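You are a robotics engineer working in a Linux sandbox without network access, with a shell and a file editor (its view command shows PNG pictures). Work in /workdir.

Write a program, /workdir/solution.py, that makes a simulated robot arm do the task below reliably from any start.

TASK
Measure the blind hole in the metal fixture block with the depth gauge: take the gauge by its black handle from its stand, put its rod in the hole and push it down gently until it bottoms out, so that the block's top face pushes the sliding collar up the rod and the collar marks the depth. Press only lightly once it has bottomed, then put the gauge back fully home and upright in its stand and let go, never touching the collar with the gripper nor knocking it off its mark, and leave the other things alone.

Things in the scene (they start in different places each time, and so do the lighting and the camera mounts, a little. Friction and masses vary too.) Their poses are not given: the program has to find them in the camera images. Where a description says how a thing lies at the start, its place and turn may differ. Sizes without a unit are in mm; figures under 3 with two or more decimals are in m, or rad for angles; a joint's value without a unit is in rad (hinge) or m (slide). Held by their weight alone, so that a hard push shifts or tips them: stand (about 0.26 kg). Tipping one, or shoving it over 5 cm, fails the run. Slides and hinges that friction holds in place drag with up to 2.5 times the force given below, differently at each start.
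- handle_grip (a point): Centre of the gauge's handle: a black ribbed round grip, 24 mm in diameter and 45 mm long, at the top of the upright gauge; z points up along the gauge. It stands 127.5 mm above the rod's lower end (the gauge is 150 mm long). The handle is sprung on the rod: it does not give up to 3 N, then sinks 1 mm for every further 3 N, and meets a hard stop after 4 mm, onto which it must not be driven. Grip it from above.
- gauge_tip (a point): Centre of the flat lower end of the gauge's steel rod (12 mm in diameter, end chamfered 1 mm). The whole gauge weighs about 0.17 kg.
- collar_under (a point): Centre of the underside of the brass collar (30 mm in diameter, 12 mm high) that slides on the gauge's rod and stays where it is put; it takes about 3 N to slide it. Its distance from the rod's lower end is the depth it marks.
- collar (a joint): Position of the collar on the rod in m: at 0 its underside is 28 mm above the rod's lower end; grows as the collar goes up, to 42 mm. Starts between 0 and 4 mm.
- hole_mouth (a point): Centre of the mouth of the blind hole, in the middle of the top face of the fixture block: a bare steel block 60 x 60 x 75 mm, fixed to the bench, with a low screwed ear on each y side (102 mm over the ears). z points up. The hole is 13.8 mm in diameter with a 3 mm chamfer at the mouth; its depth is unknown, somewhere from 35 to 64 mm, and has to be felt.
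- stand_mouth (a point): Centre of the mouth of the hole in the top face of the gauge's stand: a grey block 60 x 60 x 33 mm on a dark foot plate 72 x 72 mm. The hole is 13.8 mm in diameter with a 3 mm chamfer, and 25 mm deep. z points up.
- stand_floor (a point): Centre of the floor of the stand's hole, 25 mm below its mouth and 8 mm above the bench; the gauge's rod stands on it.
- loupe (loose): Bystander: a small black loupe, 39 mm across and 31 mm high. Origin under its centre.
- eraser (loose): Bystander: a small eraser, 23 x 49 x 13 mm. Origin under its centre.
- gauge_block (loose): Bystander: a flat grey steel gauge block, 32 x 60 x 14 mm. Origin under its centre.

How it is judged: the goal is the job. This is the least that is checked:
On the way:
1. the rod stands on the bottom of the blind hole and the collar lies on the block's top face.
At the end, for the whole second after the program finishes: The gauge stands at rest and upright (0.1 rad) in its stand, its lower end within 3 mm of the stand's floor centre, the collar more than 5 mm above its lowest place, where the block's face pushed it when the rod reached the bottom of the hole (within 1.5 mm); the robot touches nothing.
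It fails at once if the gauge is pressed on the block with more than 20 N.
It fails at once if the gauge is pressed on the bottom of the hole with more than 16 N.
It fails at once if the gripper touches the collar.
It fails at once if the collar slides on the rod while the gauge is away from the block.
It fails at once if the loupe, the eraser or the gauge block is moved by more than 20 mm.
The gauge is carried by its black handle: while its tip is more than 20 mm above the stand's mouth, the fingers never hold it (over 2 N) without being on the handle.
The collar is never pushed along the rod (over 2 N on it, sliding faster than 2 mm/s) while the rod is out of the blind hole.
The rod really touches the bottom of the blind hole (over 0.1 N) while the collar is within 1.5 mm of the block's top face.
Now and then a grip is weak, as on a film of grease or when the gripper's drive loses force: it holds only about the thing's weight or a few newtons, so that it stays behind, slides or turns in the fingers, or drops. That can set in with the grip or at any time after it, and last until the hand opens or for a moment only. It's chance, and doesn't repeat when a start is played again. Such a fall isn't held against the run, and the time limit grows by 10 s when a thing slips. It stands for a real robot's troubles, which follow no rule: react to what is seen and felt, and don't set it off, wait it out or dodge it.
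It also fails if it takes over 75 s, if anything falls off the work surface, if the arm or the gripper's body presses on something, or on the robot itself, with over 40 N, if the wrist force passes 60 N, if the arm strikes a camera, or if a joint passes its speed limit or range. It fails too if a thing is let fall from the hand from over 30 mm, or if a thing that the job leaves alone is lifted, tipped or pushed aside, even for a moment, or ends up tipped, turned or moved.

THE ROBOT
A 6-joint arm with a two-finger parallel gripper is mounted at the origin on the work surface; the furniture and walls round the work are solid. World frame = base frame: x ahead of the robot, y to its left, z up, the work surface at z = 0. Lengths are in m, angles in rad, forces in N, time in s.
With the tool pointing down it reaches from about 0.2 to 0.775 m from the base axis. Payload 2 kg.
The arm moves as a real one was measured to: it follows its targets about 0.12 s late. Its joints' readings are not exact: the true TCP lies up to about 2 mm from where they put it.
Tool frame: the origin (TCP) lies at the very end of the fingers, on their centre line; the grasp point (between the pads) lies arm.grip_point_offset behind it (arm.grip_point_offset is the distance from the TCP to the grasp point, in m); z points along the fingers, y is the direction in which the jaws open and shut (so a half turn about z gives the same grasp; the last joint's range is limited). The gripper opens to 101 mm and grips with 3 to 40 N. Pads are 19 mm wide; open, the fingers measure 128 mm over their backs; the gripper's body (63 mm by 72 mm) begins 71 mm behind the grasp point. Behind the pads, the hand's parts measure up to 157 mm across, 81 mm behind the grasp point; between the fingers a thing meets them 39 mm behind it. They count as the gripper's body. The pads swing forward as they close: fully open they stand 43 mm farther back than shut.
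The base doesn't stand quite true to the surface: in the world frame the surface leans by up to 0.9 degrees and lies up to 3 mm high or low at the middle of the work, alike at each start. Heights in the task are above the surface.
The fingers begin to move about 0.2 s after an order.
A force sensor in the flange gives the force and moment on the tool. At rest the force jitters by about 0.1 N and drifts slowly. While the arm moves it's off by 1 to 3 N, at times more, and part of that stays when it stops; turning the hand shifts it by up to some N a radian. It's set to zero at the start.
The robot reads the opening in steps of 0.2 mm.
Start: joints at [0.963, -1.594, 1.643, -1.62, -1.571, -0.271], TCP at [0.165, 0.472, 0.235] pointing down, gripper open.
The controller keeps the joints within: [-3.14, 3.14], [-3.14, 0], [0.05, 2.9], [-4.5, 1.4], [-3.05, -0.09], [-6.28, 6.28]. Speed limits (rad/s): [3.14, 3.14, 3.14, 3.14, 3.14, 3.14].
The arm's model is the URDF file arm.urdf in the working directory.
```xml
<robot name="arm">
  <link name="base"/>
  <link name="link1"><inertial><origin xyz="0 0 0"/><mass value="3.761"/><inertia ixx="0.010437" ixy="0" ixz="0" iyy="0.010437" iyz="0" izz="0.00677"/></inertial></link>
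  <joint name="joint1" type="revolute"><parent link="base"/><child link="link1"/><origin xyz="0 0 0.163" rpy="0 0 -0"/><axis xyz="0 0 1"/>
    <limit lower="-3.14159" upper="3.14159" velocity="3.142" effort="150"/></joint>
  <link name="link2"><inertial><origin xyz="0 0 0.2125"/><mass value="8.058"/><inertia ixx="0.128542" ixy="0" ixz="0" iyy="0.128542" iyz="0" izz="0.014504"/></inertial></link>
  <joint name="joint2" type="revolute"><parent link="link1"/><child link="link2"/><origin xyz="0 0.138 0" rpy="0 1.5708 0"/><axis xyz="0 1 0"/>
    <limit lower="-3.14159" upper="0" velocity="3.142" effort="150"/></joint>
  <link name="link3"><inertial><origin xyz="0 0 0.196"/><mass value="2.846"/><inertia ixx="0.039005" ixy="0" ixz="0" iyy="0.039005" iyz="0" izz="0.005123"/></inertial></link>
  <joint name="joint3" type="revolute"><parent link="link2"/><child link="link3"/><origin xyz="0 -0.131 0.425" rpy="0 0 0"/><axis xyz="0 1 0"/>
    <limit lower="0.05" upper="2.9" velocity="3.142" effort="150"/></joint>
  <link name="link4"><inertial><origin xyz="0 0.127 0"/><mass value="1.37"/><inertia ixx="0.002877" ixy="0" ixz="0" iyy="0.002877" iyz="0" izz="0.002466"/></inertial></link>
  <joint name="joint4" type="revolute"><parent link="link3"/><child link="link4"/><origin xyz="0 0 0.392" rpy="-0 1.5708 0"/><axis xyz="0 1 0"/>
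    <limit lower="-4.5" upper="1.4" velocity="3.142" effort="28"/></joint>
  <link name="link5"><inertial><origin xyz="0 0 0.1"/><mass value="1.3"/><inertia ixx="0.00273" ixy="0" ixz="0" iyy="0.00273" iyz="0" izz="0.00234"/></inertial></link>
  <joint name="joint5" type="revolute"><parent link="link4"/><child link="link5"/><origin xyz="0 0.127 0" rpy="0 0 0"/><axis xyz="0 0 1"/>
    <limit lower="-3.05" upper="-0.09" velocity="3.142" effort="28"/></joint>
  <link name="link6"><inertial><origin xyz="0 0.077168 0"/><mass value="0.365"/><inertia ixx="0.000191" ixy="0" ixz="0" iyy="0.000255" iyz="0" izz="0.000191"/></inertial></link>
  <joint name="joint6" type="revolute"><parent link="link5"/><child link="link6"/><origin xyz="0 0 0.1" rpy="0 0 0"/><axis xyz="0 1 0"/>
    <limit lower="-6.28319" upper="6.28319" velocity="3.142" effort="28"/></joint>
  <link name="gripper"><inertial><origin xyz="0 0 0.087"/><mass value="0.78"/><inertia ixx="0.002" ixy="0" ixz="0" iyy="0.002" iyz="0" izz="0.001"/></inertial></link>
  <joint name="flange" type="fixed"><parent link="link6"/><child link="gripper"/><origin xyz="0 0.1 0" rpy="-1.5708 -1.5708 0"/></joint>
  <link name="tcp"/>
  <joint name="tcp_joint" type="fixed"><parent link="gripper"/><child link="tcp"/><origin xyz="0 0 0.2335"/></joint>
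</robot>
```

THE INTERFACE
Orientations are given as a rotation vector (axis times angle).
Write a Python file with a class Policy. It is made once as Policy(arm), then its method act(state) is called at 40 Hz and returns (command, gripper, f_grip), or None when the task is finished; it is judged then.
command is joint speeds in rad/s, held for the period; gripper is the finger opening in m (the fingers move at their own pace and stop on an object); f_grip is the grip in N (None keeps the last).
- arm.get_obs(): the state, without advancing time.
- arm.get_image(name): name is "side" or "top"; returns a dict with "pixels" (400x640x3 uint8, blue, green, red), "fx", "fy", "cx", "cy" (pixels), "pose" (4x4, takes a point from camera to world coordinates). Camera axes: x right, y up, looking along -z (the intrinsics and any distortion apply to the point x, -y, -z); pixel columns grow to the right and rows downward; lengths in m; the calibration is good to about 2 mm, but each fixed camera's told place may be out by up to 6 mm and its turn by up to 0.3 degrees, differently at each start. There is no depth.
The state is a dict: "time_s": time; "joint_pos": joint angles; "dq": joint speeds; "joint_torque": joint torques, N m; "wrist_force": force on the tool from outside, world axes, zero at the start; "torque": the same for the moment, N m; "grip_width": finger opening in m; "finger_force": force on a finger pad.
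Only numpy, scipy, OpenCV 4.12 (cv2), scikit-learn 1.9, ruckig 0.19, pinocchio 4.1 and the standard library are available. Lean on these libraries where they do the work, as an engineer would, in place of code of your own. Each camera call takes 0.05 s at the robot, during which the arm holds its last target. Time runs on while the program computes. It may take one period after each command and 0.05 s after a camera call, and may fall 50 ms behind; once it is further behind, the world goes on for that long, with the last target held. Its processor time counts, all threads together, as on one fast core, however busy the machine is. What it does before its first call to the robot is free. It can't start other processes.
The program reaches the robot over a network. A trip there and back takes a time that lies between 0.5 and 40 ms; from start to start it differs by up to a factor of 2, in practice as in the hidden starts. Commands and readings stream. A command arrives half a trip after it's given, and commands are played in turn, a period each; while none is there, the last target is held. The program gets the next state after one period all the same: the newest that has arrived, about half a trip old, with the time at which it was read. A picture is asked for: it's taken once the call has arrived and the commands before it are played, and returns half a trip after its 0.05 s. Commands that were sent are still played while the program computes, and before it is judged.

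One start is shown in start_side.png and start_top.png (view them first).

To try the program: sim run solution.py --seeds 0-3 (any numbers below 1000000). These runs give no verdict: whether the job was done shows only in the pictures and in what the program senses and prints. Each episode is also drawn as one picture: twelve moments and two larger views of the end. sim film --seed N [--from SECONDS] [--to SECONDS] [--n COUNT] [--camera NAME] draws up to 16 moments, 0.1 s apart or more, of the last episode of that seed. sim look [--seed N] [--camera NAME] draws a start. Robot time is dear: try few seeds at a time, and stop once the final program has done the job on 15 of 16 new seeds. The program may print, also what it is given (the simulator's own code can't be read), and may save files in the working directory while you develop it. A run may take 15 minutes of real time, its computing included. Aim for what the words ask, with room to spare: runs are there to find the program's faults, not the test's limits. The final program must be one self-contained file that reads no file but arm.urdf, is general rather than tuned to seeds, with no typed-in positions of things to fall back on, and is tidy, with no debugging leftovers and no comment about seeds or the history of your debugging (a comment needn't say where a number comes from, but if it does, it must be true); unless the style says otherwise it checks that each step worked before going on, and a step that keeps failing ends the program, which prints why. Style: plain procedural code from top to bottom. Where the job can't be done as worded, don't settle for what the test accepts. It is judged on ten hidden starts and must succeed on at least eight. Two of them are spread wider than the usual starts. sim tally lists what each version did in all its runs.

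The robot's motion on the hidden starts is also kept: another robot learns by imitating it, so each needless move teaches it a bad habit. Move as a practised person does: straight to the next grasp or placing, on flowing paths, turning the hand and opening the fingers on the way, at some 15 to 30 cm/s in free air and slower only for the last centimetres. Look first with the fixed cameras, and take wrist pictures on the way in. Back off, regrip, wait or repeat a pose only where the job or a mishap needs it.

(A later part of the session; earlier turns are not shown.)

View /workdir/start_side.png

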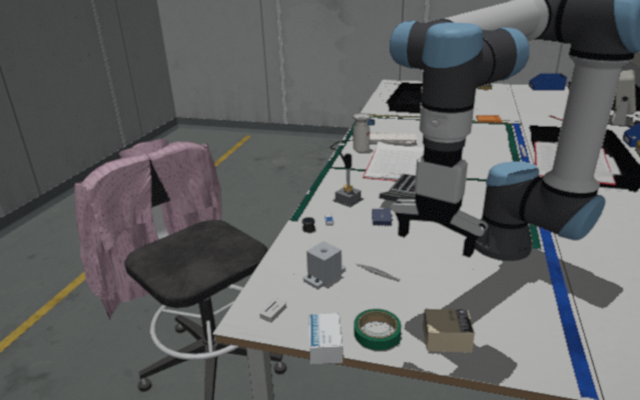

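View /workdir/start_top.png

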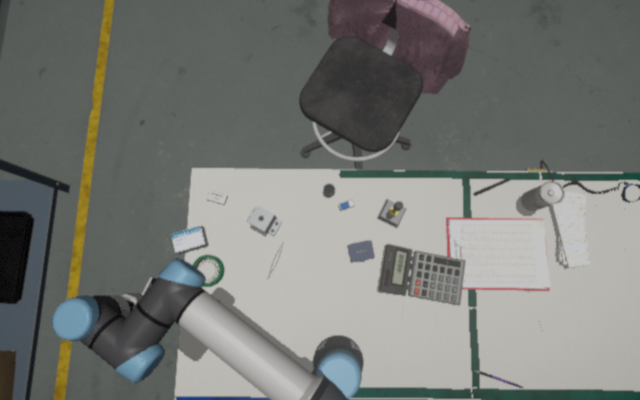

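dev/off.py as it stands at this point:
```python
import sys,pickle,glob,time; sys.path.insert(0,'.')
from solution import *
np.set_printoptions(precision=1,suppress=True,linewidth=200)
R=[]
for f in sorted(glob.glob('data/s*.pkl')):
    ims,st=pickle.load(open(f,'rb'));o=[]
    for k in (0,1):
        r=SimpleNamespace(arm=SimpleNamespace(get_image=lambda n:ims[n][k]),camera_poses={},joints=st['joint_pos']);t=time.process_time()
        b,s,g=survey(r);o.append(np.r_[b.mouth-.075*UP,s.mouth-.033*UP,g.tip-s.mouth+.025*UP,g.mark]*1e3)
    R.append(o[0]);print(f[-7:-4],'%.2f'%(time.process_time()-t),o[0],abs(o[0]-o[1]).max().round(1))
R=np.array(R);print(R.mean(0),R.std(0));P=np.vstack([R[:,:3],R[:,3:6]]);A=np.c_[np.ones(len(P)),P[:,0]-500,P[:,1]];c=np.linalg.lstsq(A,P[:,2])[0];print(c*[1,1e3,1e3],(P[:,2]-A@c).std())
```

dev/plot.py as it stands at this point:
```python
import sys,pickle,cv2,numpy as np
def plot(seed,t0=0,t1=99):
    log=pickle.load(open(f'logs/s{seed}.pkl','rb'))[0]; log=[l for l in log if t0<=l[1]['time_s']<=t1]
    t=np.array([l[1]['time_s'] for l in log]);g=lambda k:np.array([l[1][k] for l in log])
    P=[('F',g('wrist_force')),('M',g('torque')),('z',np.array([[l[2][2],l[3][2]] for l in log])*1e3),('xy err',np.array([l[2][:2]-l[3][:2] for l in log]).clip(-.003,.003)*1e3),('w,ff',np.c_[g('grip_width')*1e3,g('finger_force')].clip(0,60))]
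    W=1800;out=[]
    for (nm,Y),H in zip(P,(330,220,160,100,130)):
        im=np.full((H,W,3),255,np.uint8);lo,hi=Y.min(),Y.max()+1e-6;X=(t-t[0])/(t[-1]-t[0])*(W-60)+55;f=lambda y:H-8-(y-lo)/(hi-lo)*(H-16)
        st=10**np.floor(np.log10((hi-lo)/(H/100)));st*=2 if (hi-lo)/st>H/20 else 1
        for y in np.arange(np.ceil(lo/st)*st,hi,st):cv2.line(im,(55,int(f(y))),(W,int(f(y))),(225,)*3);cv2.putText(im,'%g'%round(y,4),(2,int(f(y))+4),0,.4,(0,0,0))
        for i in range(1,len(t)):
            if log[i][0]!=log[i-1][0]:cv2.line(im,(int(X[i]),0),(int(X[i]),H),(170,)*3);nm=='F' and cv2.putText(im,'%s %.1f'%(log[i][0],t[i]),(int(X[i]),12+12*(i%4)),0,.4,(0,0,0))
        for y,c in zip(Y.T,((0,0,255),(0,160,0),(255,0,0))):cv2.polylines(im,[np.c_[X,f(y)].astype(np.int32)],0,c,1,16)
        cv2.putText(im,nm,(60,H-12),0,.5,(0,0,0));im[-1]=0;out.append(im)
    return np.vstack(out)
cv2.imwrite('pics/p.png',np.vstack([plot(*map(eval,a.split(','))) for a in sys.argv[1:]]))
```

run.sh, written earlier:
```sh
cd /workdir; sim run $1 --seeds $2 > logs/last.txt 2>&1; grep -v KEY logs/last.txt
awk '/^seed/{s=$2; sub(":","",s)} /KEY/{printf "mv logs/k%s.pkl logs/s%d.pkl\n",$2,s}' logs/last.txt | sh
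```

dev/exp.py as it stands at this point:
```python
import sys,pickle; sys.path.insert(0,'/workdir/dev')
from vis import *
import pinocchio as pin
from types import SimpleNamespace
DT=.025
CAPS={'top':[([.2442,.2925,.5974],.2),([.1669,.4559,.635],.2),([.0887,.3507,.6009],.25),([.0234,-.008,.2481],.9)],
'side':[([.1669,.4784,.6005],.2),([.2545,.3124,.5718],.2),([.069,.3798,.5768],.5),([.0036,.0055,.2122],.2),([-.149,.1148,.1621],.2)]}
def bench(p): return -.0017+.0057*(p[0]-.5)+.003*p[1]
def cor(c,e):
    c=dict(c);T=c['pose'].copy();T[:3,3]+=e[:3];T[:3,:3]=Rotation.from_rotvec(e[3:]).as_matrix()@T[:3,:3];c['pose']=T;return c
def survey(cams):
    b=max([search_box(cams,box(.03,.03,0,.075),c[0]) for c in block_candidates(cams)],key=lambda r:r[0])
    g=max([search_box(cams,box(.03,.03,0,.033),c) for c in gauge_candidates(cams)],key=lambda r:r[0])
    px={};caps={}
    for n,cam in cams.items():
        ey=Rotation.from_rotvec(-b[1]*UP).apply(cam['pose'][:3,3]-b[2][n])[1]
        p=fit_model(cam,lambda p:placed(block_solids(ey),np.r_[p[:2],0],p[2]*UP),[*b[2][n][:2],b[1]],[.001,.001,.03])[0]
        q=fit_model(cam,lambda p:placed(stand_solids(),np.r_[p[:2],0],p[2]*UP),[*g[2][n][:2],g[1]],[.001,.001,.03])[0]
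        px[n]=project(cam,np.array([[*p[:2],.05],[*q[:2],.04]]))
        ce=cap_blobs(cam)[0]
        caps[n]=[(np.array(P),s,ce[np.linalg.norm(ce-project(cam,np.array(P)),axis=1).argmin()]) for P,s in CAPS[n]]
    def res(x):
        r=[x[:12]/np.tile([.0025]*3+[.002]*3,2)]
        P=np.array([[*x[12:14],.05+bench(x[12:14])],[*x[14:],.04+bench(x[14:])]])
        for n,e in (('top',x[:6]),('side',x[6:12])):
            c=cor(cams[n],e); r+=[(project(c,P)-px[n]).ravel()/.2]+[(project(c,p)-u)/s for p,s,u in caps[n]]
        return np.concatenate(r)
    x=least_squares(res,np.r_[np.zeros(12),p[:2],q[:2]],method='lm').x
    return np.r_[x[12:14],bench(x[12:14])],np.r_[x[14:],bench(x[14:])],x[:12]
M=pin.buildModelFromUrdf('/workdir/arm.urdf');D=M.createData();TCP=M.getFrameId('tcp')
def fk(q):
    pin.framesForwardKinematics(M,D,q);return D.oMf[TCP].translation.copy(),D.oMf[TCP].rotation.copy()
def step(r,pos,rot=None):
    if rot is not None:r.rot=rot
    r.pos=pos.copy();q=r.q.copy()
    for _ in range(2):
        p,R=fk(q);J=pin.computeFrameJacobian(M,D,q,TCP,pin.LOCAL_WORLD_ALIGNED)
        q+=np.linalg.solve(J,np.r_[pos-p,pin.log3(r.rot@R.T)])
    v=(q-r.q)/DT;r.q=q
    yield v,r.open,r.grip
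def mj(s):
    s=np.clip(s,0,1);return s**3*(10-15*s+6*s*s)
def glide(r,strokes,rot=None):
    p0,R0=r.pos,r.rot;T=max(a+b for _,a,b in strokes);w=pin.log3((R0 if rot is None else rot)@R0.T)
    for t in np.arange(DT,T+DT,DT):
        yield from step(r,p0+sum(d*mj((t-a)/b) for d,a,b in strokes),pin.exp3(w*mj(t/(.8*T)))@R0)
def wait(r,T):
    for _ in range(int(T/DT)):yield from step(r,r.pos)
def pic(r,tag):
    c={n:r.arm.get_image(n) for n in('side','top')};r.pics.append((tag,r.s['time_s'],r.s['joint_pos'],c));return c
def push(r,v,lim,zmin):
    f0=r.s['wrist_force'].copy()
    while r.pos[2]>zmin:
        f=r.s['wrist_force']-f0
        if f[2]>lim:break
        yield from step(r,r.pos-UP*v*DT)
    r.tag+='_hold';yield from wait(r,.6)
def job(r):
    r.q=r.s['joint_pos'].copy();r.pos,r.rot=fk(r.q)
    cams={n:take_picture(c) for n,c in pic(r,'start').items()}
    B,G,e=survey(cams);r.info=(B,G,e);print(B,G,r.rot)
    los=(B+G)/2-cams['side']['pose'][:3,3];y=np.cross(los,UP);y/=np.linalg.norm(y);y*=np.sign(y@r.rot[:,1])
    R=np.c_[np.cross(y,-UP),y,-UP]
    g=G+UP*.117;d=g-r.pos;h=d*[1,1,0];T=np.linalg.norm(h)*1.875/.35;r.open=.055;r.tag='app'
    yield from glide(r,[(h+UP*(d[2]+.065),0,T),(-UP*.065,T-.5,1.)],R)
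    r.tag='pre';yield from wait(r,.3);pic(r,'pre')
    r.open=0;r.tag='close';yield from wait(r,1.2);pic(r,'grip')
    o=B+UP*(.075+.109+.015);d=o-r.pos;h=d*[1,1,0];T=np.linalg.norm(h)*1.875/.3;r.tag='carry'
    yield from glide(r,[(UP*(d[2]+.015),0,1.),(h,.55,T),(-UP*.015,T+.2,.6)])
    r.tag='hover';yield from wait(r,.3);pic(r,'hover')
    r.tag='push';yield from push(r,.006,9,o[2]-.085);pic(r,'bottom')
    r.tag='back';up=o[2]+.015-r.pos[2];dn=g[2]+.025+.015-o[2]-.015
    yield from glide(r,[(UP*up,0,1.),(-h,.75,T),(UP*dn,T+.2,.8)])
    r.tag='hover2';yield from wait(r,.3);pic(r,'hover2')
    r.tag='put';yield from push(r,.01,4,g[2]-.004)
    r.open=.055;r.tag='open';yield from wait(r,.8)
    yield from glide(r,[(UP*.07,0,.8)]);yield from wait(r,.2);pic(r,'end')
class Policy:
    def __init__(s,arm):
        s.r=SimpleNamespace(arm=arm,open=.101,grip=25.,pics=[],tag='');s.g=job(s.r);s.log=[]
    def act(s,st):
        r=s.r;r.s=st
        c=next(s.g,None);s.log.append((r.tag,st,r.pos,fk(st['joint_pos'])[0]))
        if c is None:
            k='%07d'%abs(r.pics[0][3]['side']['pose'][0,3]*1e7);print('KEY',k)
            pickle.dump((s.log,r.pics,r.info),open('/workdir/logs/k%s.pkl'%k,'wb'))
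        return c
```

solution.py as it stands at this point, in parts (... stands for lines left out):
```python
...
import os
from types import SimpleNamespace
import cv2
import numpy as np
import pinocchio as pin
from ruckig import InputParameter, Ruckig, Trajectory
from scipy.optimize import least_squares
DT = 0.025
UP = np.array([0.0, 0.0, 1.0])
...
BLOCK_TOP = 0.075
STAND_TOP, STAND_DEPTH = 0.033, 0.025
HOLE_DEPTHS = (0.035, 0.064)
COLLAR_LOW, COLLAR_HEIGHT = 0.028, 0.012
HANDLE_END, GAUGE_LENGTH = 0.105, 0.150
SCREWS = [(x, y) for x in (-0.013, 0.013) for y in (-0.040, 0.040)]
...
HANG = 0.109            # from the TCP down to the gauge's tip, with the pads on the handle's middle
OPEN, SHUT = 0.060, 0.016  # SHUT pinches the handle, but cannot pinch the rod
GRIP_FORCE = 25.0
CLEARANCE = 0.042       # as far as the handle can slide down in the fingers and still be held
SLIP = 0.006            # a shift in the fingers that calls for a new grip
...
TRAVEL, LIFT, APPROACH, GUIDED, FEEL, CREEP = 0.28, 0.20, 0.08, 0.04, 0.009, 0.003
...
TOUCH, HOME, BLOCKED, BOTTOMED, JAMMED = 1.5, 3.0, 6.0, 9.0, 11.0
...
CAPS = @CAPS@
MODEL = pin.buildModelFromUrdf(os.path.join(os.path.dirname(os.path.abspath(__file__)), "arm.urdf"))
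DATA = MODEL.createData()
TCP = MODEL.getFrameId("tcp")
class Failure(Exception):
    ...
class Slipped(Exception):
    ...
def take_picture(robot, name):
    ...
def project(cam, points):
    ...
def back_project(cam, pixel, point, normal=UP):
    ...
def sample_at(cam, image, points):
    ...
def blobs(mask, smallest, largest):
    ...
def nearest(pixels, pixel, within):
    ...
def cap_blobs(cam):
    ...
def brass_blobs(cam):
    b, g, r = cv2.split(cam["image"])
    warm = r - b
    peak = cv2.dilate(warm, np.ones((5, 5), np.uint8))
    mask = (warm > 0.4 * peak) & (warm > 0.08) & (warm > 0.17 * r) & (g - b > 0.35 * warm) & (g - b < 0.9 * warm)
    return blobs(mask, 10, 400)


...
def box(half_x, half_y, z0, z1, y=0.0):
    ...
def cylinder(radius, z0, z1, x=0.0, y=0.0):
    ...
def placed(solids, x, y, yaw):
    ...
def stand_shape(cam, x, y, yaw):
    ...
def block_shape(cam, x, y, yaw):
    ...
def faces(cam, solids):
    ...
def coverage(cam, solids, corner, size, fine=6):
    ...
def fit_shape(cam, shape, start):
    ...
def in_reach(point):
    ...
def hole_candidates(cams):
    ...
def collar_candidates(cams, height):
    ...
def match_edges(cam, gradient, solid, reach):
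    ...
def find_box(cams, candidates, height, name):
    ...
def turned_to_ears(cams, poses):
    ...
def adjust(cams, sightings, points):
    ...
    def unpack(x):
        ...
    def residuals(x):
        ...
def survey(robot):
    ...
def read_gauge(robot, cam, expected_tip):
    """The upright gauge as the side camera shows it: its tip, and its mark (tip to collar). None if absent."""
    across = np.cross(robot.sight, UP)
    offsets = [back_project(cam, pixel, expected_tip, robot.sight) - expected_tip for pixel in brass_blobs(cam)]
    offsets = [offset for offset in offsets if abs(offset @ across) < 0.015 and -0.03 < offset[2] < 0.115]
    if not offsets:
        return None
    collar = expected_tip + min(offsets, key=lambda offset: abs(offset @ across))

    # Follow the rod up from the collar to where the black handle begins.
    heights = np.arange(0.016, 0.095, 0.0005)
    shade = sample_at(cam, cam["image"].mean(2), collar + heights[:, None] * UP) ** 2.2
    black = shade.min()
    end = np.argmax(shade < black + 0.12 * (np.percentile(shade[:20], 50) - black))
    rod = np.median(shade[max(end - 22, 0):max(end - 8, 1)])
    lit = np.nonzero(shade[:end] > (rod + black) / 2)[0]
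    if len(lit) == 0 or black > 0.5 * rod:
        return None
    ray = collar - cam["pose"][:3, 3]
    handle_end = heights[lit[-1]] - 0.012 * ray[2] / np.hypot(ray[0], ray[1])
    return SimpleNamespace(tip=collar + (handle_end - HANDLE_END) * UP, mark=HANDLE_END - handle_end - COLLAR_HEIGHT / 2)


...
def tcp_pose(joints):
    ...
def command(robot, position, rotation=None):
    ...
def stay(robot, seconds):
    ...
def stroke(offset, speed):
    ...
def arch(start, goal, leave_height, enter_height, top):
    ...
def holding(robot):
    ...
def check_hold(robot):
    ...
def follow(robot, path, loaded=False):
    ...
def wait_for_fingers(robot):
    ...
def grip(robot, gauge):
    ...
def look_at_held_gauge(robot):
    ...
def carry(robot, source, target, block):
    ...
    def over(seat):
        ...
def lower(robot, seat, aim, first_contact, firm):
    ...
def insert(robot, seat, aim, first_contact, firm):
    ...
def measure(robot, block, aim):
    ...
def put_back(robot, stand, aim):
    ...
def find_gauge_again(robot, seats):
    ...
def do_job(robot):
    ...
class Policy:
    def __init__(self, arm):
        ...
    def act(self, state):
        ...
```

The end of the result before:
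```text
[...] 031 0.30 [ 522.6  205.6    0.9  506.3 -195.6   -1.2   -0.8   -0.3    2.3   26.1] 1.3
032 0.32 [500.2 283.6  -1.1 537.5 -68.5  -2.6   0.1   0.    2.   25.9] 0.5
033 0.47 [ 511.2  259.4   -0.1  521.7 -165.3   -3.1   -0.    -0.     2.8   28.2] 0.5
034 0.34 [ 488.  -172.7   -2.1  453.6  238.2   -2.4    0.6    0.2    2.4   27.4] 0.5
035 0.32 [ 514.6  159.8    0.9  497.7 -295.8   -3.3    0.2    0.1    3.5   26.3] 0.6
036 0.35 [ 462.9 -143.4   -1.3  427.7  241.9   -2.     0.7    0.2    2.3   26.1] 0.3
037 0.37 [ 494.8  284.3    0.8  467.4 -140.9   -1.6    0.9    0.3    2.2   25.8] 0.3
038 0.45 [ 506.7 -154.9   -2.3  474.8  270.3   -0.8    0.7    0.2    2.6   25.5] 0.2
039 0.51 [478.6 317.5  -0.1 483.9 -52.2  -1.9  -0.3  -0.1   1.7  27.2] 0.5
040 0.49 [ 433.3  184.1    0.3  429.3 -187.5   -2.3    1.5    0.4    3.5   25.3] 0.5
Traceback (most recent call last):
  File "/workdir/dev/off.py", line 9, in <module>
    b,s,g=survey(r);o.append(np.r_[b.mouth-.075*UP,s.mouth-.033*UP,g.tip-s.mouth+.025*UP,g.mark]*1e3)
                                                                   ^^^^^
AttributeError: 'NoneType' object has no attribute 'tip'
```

```bash
cd /workdir; cat > dev/prof.py <<'E'
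import sys,pickle,glob,time; sys.path.insert(0,'.')
from solution import *
np.set_printoptions(precision=1,suppress=True,linewidth=250)
T=[]
for k in (41,2,23,10,14,44):
    ims,st=pickle.load(open('data/s%03d.pkl'%k,'rb'))
    r=SimpleNamespace(arm=SimpleNamespace(get_image=lambda n:ims[n][0]),camera_poses={},joints=st['joint_pos'])
    b,s,g=survey(r);c=take_picture(r,'side');tip=s.mouth-.025*UP
    print(k,g,(sample_at(c,c['image'].mean(2),tip+np.arange(.05,.16,.003)[:,None]*UP)*100).astype(int))
    u,v=project(c,tip+.07*UP).astype(int);T.append(cv2.resize(c['pixels'][v-45:v+45,u-22:u+22],None,fx=7,fy=7,interpolation=cv2.INTER_CUBIC))
cv2.imwrite('pics/z.png',np.hstack(T))
E
python dev/prof.py
```

View /workdir/pics/z.png

```text
41 None [51 53 52 53 54 53 51 53 54 52 53 55 54 54 55 54 50 40 33 33 32 31 31 30 29 28 28 26 26 25 24 25 26 26 29 43 53]
2 namespace(tip=array([0.5, 0.3, 0. ]), mark=np.float64(0.02889896182732301)) [73 72 72 74 74 72 73 74 71 73 76 75 74 74 70 58 39 20 13 13 14 12 13 16 14 13 13 13 13 14 18 19 17 18 32 40 36]
23 namespace(tip=array([0.5, 0.3, 0. ]), mark=np.float64(0.02526567819848837)) [79 78 74 77 79 79 80 80 77 78 81 80 76 80 82 76 56 26 13 14 13 15 14 14 14 14 15 15 15 13 15 16 15 12 26 47 52]
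10 namespace(tip=array([0.5, 0.2, 0. ]), mark=np.float64(0.02564429676329113)) [69 69 68 68 69 68 67 68 68 67 68 68 67 67 67 67 64 57 50 49 49 49 48 48 47 47 47 46 46 46 45 45 45 45 49 70 88]
14 namespace(tip=array([ 0.5, -0.2,  0. ]), mark=np.float64(0.026751442792841716)) [54 55 55 54 52 48 47 51 54 54 52 51 51 51 53 54 53 48 33 19 11  9  9  9  9 10  9 10 10 10 10 11 12 15 24 38 44]
44 namespace(tip=array([0.5, 0.2, 0. ]), mark=np.float64(0.02769066127952042)) [56 56 55 54 55 55 54 55 56 56 56 55 54 51 50 50 46 36 28 26 27 27 26 26 26 26 26 25 26 25 25 25 25 27 31 45 53]
```

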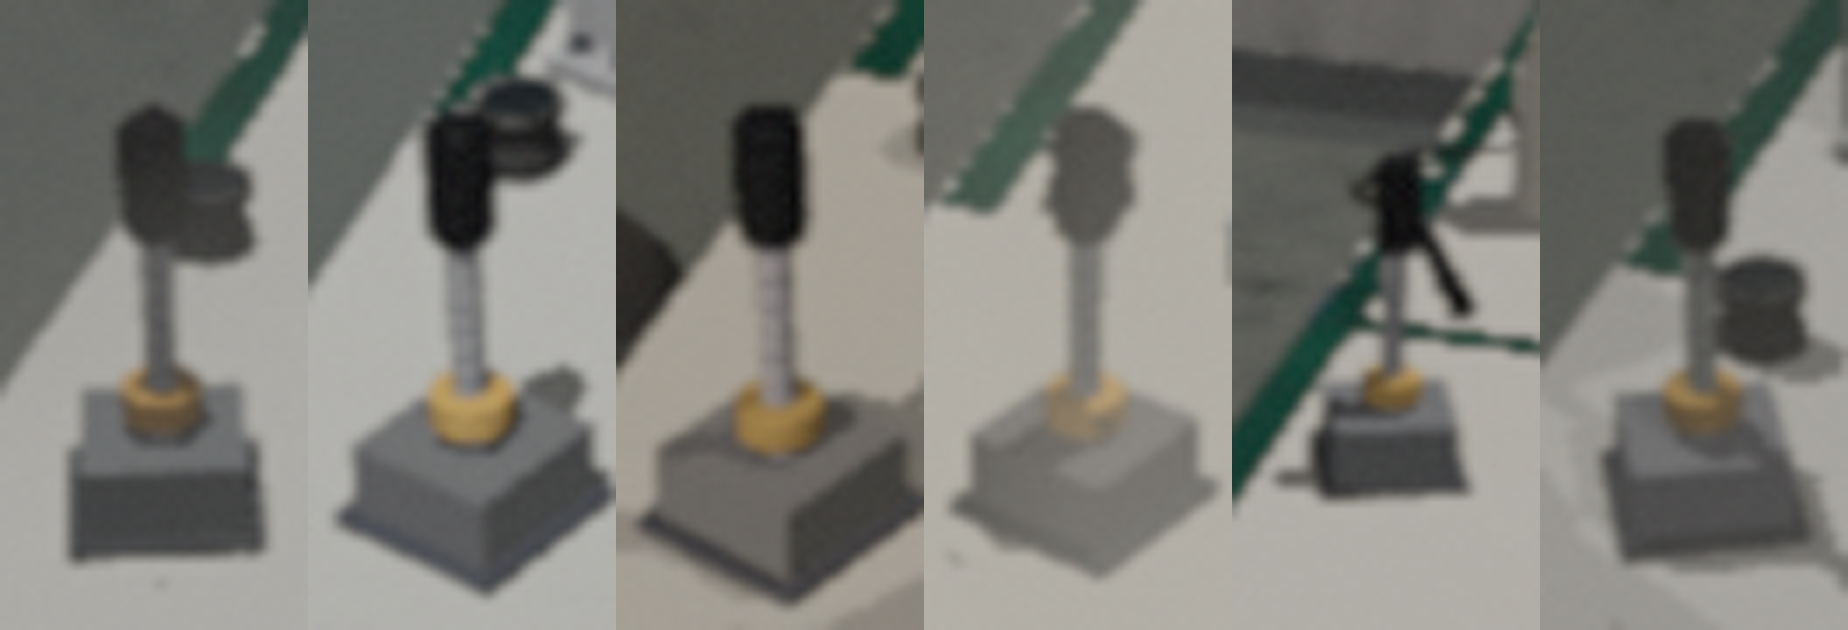

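```bash
cd /workdir; python - <<'E'
s=open('solution.py').read()
a=s.index("    # Follow the rod up");b=s.index("    return SimpleNamespace(tip=collar")
s=s[:a]+'''    # Follow the rod up from the collar, mm by mm, to the step down into the long black stretch of the handle.
    heights = np.arange(0.012, 0.125, 0.001)
    shade = sample_at(cam, cam["image"].mean(2), collar + heights[:, None] * UP) ** 2.2
    steps = [(shade[i - 6:i - 1].mean() - shade[i + 2:i + 7].mean()) / (shade[i - 6:i - 1].mean() + shade[i + 2:i + 26].mean())
             for i in range(8, 85)]
    step = 8 + np.argmax(steps)
    if max(steps) < 0.12:
        return None
    falls = np.maximum(-np.gradient(shade)[step - 7:step + 5], 0) ** 2
    ray = collar - cam["pose"][:3, 3]
    rim_in_front = 0.009 * -ray[2] / np.hypot(ray[0], ray[1])
    handle_end = np.average(heights[step - 7:step + 5], weights=falls) + rim_in_front
'''+s[b:]
s=s.replace("(warm > 0.08) & (warm > 0.17 * r)","(warm > 0.06) & (warm > 0.10 * r)")
open('solution.py','w').write(s)
E
OMP_NUM_THREADS=1 python dev/off.py | tail -12
cat > dev/wrap.py <<'E'
import sys,pickle; sys.path.insert(0,'/workdir')
import numpy as np, solution as S
class Arm:
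    def __init__(s,a):s.a=a;s.pics=[]
    def get_obs(s):return s.a.get_obs()
    def get_image(s,n):
        c=s.a.get_image(n);s.pics.append((s.tag(),s.p.robot.state['time_s'],s.a.get_obs()['joint_pos'],n,c));return c
    def tag(s):
        f=sys._getframe();n=[]
        while f:n.append(f.f_code.co_name);f=f.f_back
        return n[n.index('do_job')-1]
class Policy:
    def __init__(s,arm):
        s.arm=Arm(arm);s.p=S.Policy(s.arm);s.arm.p=s.p;s.log=[]
    def act(s,st):
        try:c=s.p.act(st)
        except Exception:
            import traceback;print(traceback.format_exc());c=None
        g=s.p.job;n=[]
        while g is not None and hasattr(g,'gi_code'):n.append(g.gi_code.co_name);g=g.gi_yieldfrom
        s.log.append(('/'.join(x[:6] for x in n[1:3] if x!='command'),st,s.p.robot.position,S.tcp_pose(st['joint_pos'])[0]))
        if c is None:
            k='%07d'%abs(s.arm.pics[0][4]['pose'][0,3]*1e7);print('KEY',k)
            pickle.dump((s.log,s.arm.pics,s.p.robot.camera_poses),open('/workdir/logs/k%s.pkl'%k,'wb'))
        return c
E
sh dev/run.sh dev/wrap.py 0-3;  python dev/plot.py 1 2
```

View /workdir/pics/p.png

```text
038 0.29 [ 506.7 -154.9   -2.3  474.8  270.3   -0.8    0.7    0.2    0.5   27.5] 0.2
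039 0.34 [478.6 317.5  -0.1 483.9 -52.2  -1.9  -0.3  -0.1   0.4  28.4] 0.3
040 0.32 [ 433.3  184.1    0.3  429.3 -187.5   -2.3    1.5    0.4    1.6   27.1] 0.5
041 0.30 [ 503.5 -252.    -1.   511.1  197.9    0.1    0.8    0.2    0.    29.1] 0.4
042 0.32 [ 476.7 -156.2   -1.8  523.9  178.8   -1.4    0.7    0.2    0.5   28.8] 0.4
043 0.29 [ 423.9 -252.3   -1.8  428.5  126.4   -2.8   -0.    -0.     1.3   27.5] 0.9
044 0.30 [ 505.1 -164.8   -0.   501.6  162.1   -0.1    0.4    0.1    0.2   29.8] 0.4
045 0.29 [ 515.6 -117.7   -2.7  519.2  251.8   -1.2    1.2    0.4   -1.3   29.5] 0.1
046 0.30 [ 523.8 -130.9   -1.   522.6  268.    -1.6    0.1    0.     1.    26.9] 0.3
047 0.35 [ 480.1 -123.9   -1.   463.7  328.    -1.9    0.5    0.1    1.1   26.9] 0.1
[494.1   5.9  -0.7 491.2  34.5  -1.8   0.5   0.1   0.6  28.4] [ 31.3 210.5   1.1  34.5 208.3   1.1   0.6   0.2   0.9   1.1]
[-1.3  6.6  3.3] 1.020453332624206
seed 0: ran (22.6 s, 0.3 s of it while the program computed)
  peaks (forces smoothed over 0.04 s; joint_speed as a share of its limit): {'wrist_N': 8.45, 'joint_speed': 0.36}
  printed:
    survey [ 0.53793376 -0.14548736  0.07461766] [0.52643218 0.17737656 0.03180955] namespace(tip=array([0.52734751, 0.1776856 , 0.00774489]), mark=np.float64(0.029510245123806476))
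    look (array([-2.000e-01, -1.000e-01, -1.088e+02]), np.float64(31.0))
    look (array([  -0.9,   -0.3, -109.4]), np.float64(66.3))
    depth 0.06505814440408562 0.06773803636376174 [ 0.4  0.3 40.9]
    look (array([  -0.8,   -0.3, -108.2]), np.float64(61.9))
    home [  0.8   0.3 -25.8]
    end [ 6.83409187e-05  2.30736450e-05 -2.45898439e-02] 0.062487024133176645 0.06505814440408562
seed 1: ran (22.66 s, 0.21 s of it while the program computed)
  peaks (forces smoothed over 0.04 s; joint_speed as a share of its limit): {'wrist_N': 9.74, 'joint_speed': 0.38}
  printed:
    survey [0.49395987 0.32282591 0.07581101] [ 0.48036481 -0.14009904  0.03093596] namespace(tip=array([ 0.48020161, -0.14014859,  0.00656284]), mark=np.float64(0.027101205870837496))
    look (array([-4.000e-01, -1.000e-01, -1.082e+02]), np.float64(27.9))
    look (array([-4.000e-01, -1.000e-01, -1.081e+02]), np.float64(49.1))
    depth 0.04975814440408531 0.05094309707645992 [-0.2  0.1 56.2]
    look (array([   1.4,    0.4, -109. ]), np.float64(48.0))
    home [ -0.8  -0.3 -26. ]
    end [-0.0012335  -0.00037455 -0.02464249] 0.04791860380863396 0.04975814440408531
seed 2: ran (21.83 s, 0.34 s of it while the program computed)
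  peaks (forces smoothed over 0.04 s; joint_speed as a share of its limit): {'wrist_N': 8.35, 'joint_speed': 0.36}
  printed:
    survey [ 0.51561398 -0.0882274   0.07276451] [0.49097301 0.25934668 0.03222825] namespace(tip=array([0.49201987, 0.25967566, 0.00429701]), mark=np.float64(0.03101598165405791))
    look (array([   0.8,    0.2, -112.6]), np.float64(32.7))
    look (array([   0.6,    0.2, -112.9]), np.float64(63.3))
    depth 0.058519651511842435 0.06475435675175177 [-0.9 -0.2 47.5]
    look (array([  -0.9,   -0.3, -111.5]), np.float64(59.9))
    home [  0.9   0.3 -25.8]
    end [ 6.56317629e-06  2.06245562e-06 -2.84976047e-02] 0.060093310745892685 0.058519651511842435
seed 3: ran (21.64 s, 0.27 s of it while the program computed)
  peaks (forces smoothed over 0.04 s; joint_speed as a share of its limit): {'wrist_N': 8.28, 'joint_speed': 0.38}
  printed:
    survey [0.47402325 0.27173585 0.07569446] [ 0.47407576 -0.10491033  0.03212838] namespace(tip=array([ 0.47353545, -0.10507617,  0.0071111 ]), mark=np.float64(0.02759955377825383))
    look (array([ 4.000e-01,  1.000e-01, -1.091e+02]), np.float64(26.5))
    look (array([   0.5,    0.2, -109.6]), np.float64(49.0))
    depth 0.04878314440408532 0.051720104103949435 [-0.7 -0.2 57.2]
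    look (array([  -0. ,   -0. , -109.7]), np.float64(47.9))
    home [  0.    0.  -25.8]
    end [-0.00043617 -0.00013388 -0.0251202 ] 0.04730696041332768 0.04878314440408532
seed 0 drawn, picture: /workdir/pics/film_56_0.png
seed 1 drawn, picture: /workdir/pics/film_56_1.png
seed 2 drawn, picture: /workdir/pics/film_56_2.png
seed 3 drawn, picture: /workdir/pics/film_56_3.png
4 run
```

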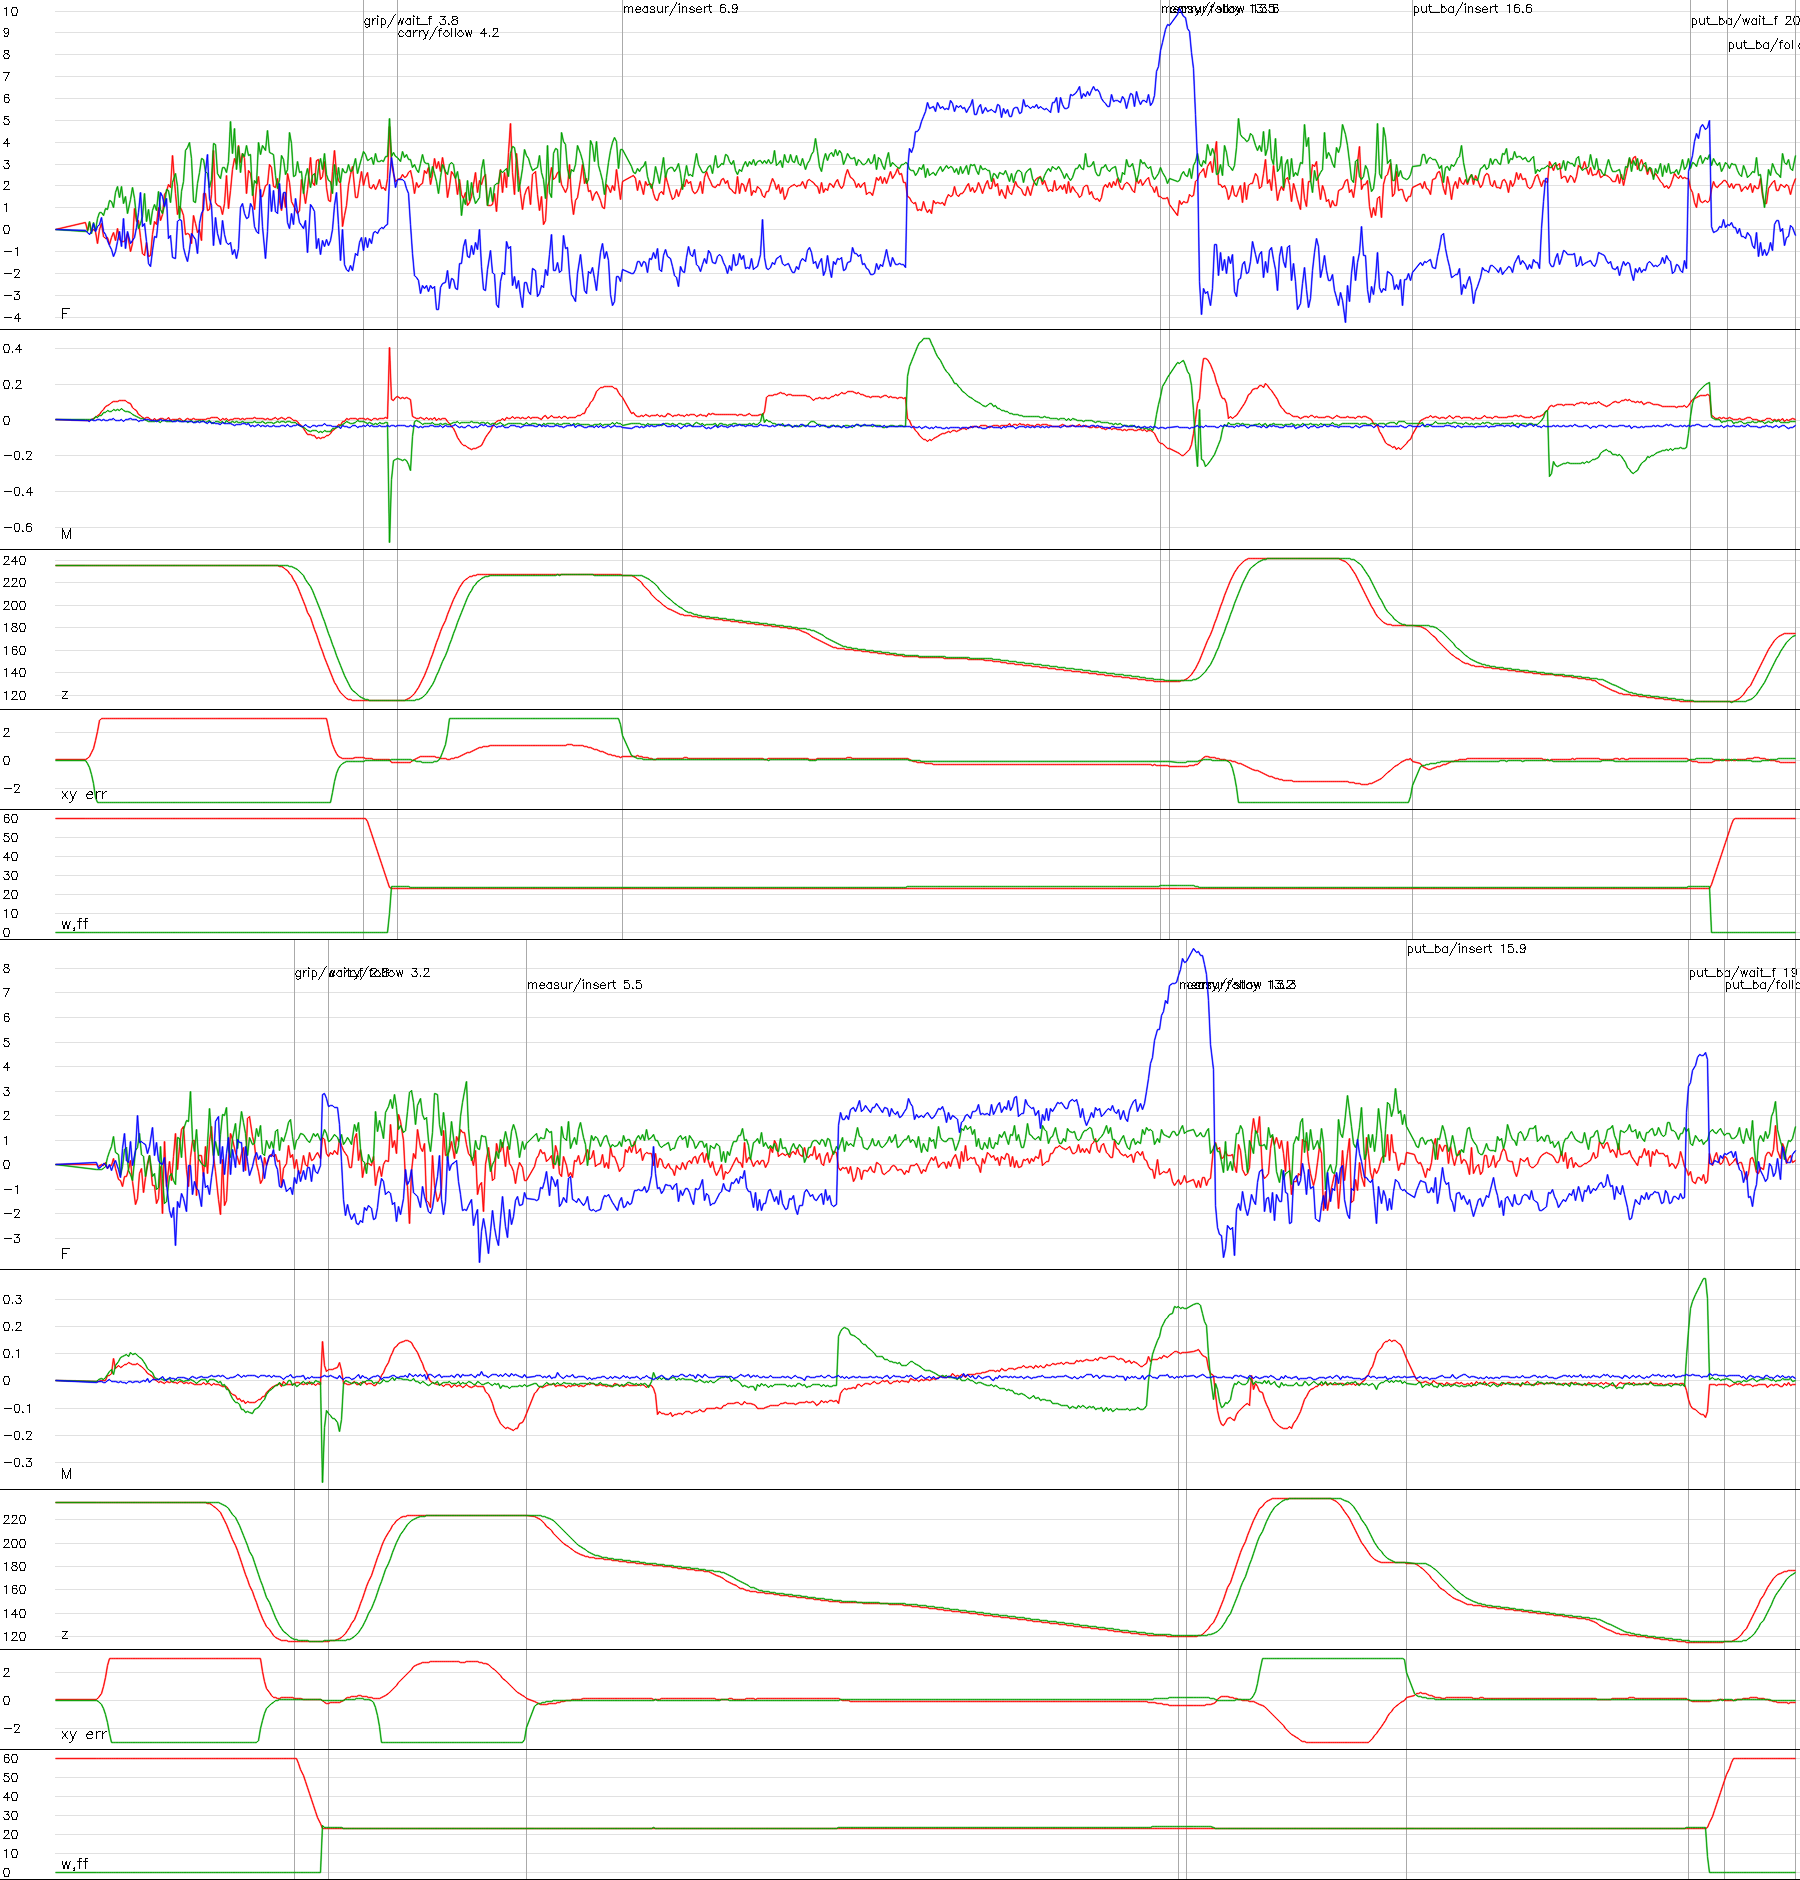

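```bash
cd /workdir; cat > dev/col2.py <<'E'
import sys,pickle,glob,time; sys.path.insert(0,'.')
from solution import *
np.set_printoptions(precision=1,suppress=True,linewidth=250)
def est(cam,P,sight):
    ac=np.cross(sight,UP);g=np.arange(-.03,.0301,.001);X,Z=np.meshgrid(g,g)
    p=sample_at(cam,cam['image'],(P+X[...,None]*ac+Z[...,None]*UP).reshape(-1,3)).reshape(61,61,3)
    b,gg,r=p.transpose(2,0,1);out=[]
    for w,th in ((r-b,.4),(r-b,.3),((r-b)/(r+b+.02),.5),((r-b)/(r+b+.02),.35),(r**2.2-b**2.2,.25)):
        m=w>th*np.percentile(w,97);out.append(X[m].mean())
    for w in (r-b,(r-b)/(r+b+.02)):
        pr=np.sort(w,0)[-8:].mean(0);d=np.gradient(pr);l=np.maximum(d[:30],0)**2;rr=np.maximum(-d[31:],0)**2
        out.append((np.average(g[:30],weights=l)+np.average(g[31:],weights=rr))/2)
    return np.array(out)*1e3
R=[]
for f in sorted(glob.glob('data/s*.pkl')):
    ims,st=pickle.load(open(f,'rb'))
    r=SimpleNamespace(arm=SimpleNamespace(get_image=lambda n:ims[n][0]),camera_poses={},joints=st['joint_pos'])
    b,s,g=survey(r);R.append(est(take_picture(r,'side'),s.mouth+.011*UP,r.sight))
    k=int(f[-7:-4])
    if k<4:
        print(k,R[-1])
        for tag,t,q,n,c in pickle.load(open(f'logs/s{k}.pkl','rb'))[1][2:]:
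            r.arm.get_image=lambda n:c;cam=take_picture(r,'side');tip=tcp_pose(q)[0]-HANG*UP if tag!='take_picture' else s.mouth-.025*UP
            g=read_gauge(r,cam,tip);print('   ',est(cam,np.r_[tip[:2],g.tip[2]+g.mark+.006],r.sight),tag)
R=np.array(R);np.set_printoptions(precision=2);print(R.mean(0),R.std(0),abs(R).max(0))
E
OMP_NUM_THREADS=1 python dev/col2.py
```

```text
0 [-0.9 -0.9 -0.5 -0.7 -1.2 -0.4 -0.1]
    [0.2 0.2 0.2 0.2 0.3 0.4 0.2] carry
    [1.2 1.  1.2 1.1 1.  1.2 1.1] measure
    [0.8 0.8 0.9 0.9 0.5 1.1 1.2] carry
    [ 0.  -0.1  0.4  0.5 -0.4  0.3  0.7] take_picture
1 [-0.4 -0.3 -0.3 -0.2 -0.4 -0.1 -0.2]
    [ 0.3  0.4  0.  -0.   0.9  0.4  0. ] carry
    [0.6 0.6 0.5 0.6 0.7 0.7 0.5] measure
    [-1.1 -0.8 -1.4 -1.4  0.4 -1.4 -1.6] carry
    [0.9 0.8 0.9 1.  0.7 0.9 0.8] take_picture
2 [-0.9 -0.8 -0.4 -0.5 -1.2 -0.5 -0.4]
    [-1.2 -1.3 -1.  -1.1 -1.4 -0.9 -1. ] carry
    [-0.7 -0.6 -0.7 -0.7 -0.5 -0.4 -0.6] measure
    [ 0.8  0.8  2.   1.9 -0.1  1.1  2.1] carry
    [ 0.1  0.1  0.6  0.5 -0.4  0.5  0.9] take_picture
3 [0.9 0.6 0.2 0.3 0.8 0.2 0.1]
    [-0.4 -0.3 -0.5 -0.6  0.3  0.  -0.2] carry
    [-0.4 -0.2 -0.3 -0.2 -0.   0.2  0.2] measure
    [0.1 0.1 0.2 0.2 0.6 0.3 0.3] carry
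    [0.5 0.5 0.8 0.7 0.6 0.7 0.9] take_picture
[-0.3  -0.27 -0.39 -0.35 -0.18 -0.39 -0.41] [1.02 1.02 0.61 0.66 1.3  0.67 0.62] [4.03 4.6  2.01 1.92 5.99 2.12 2.48]
```

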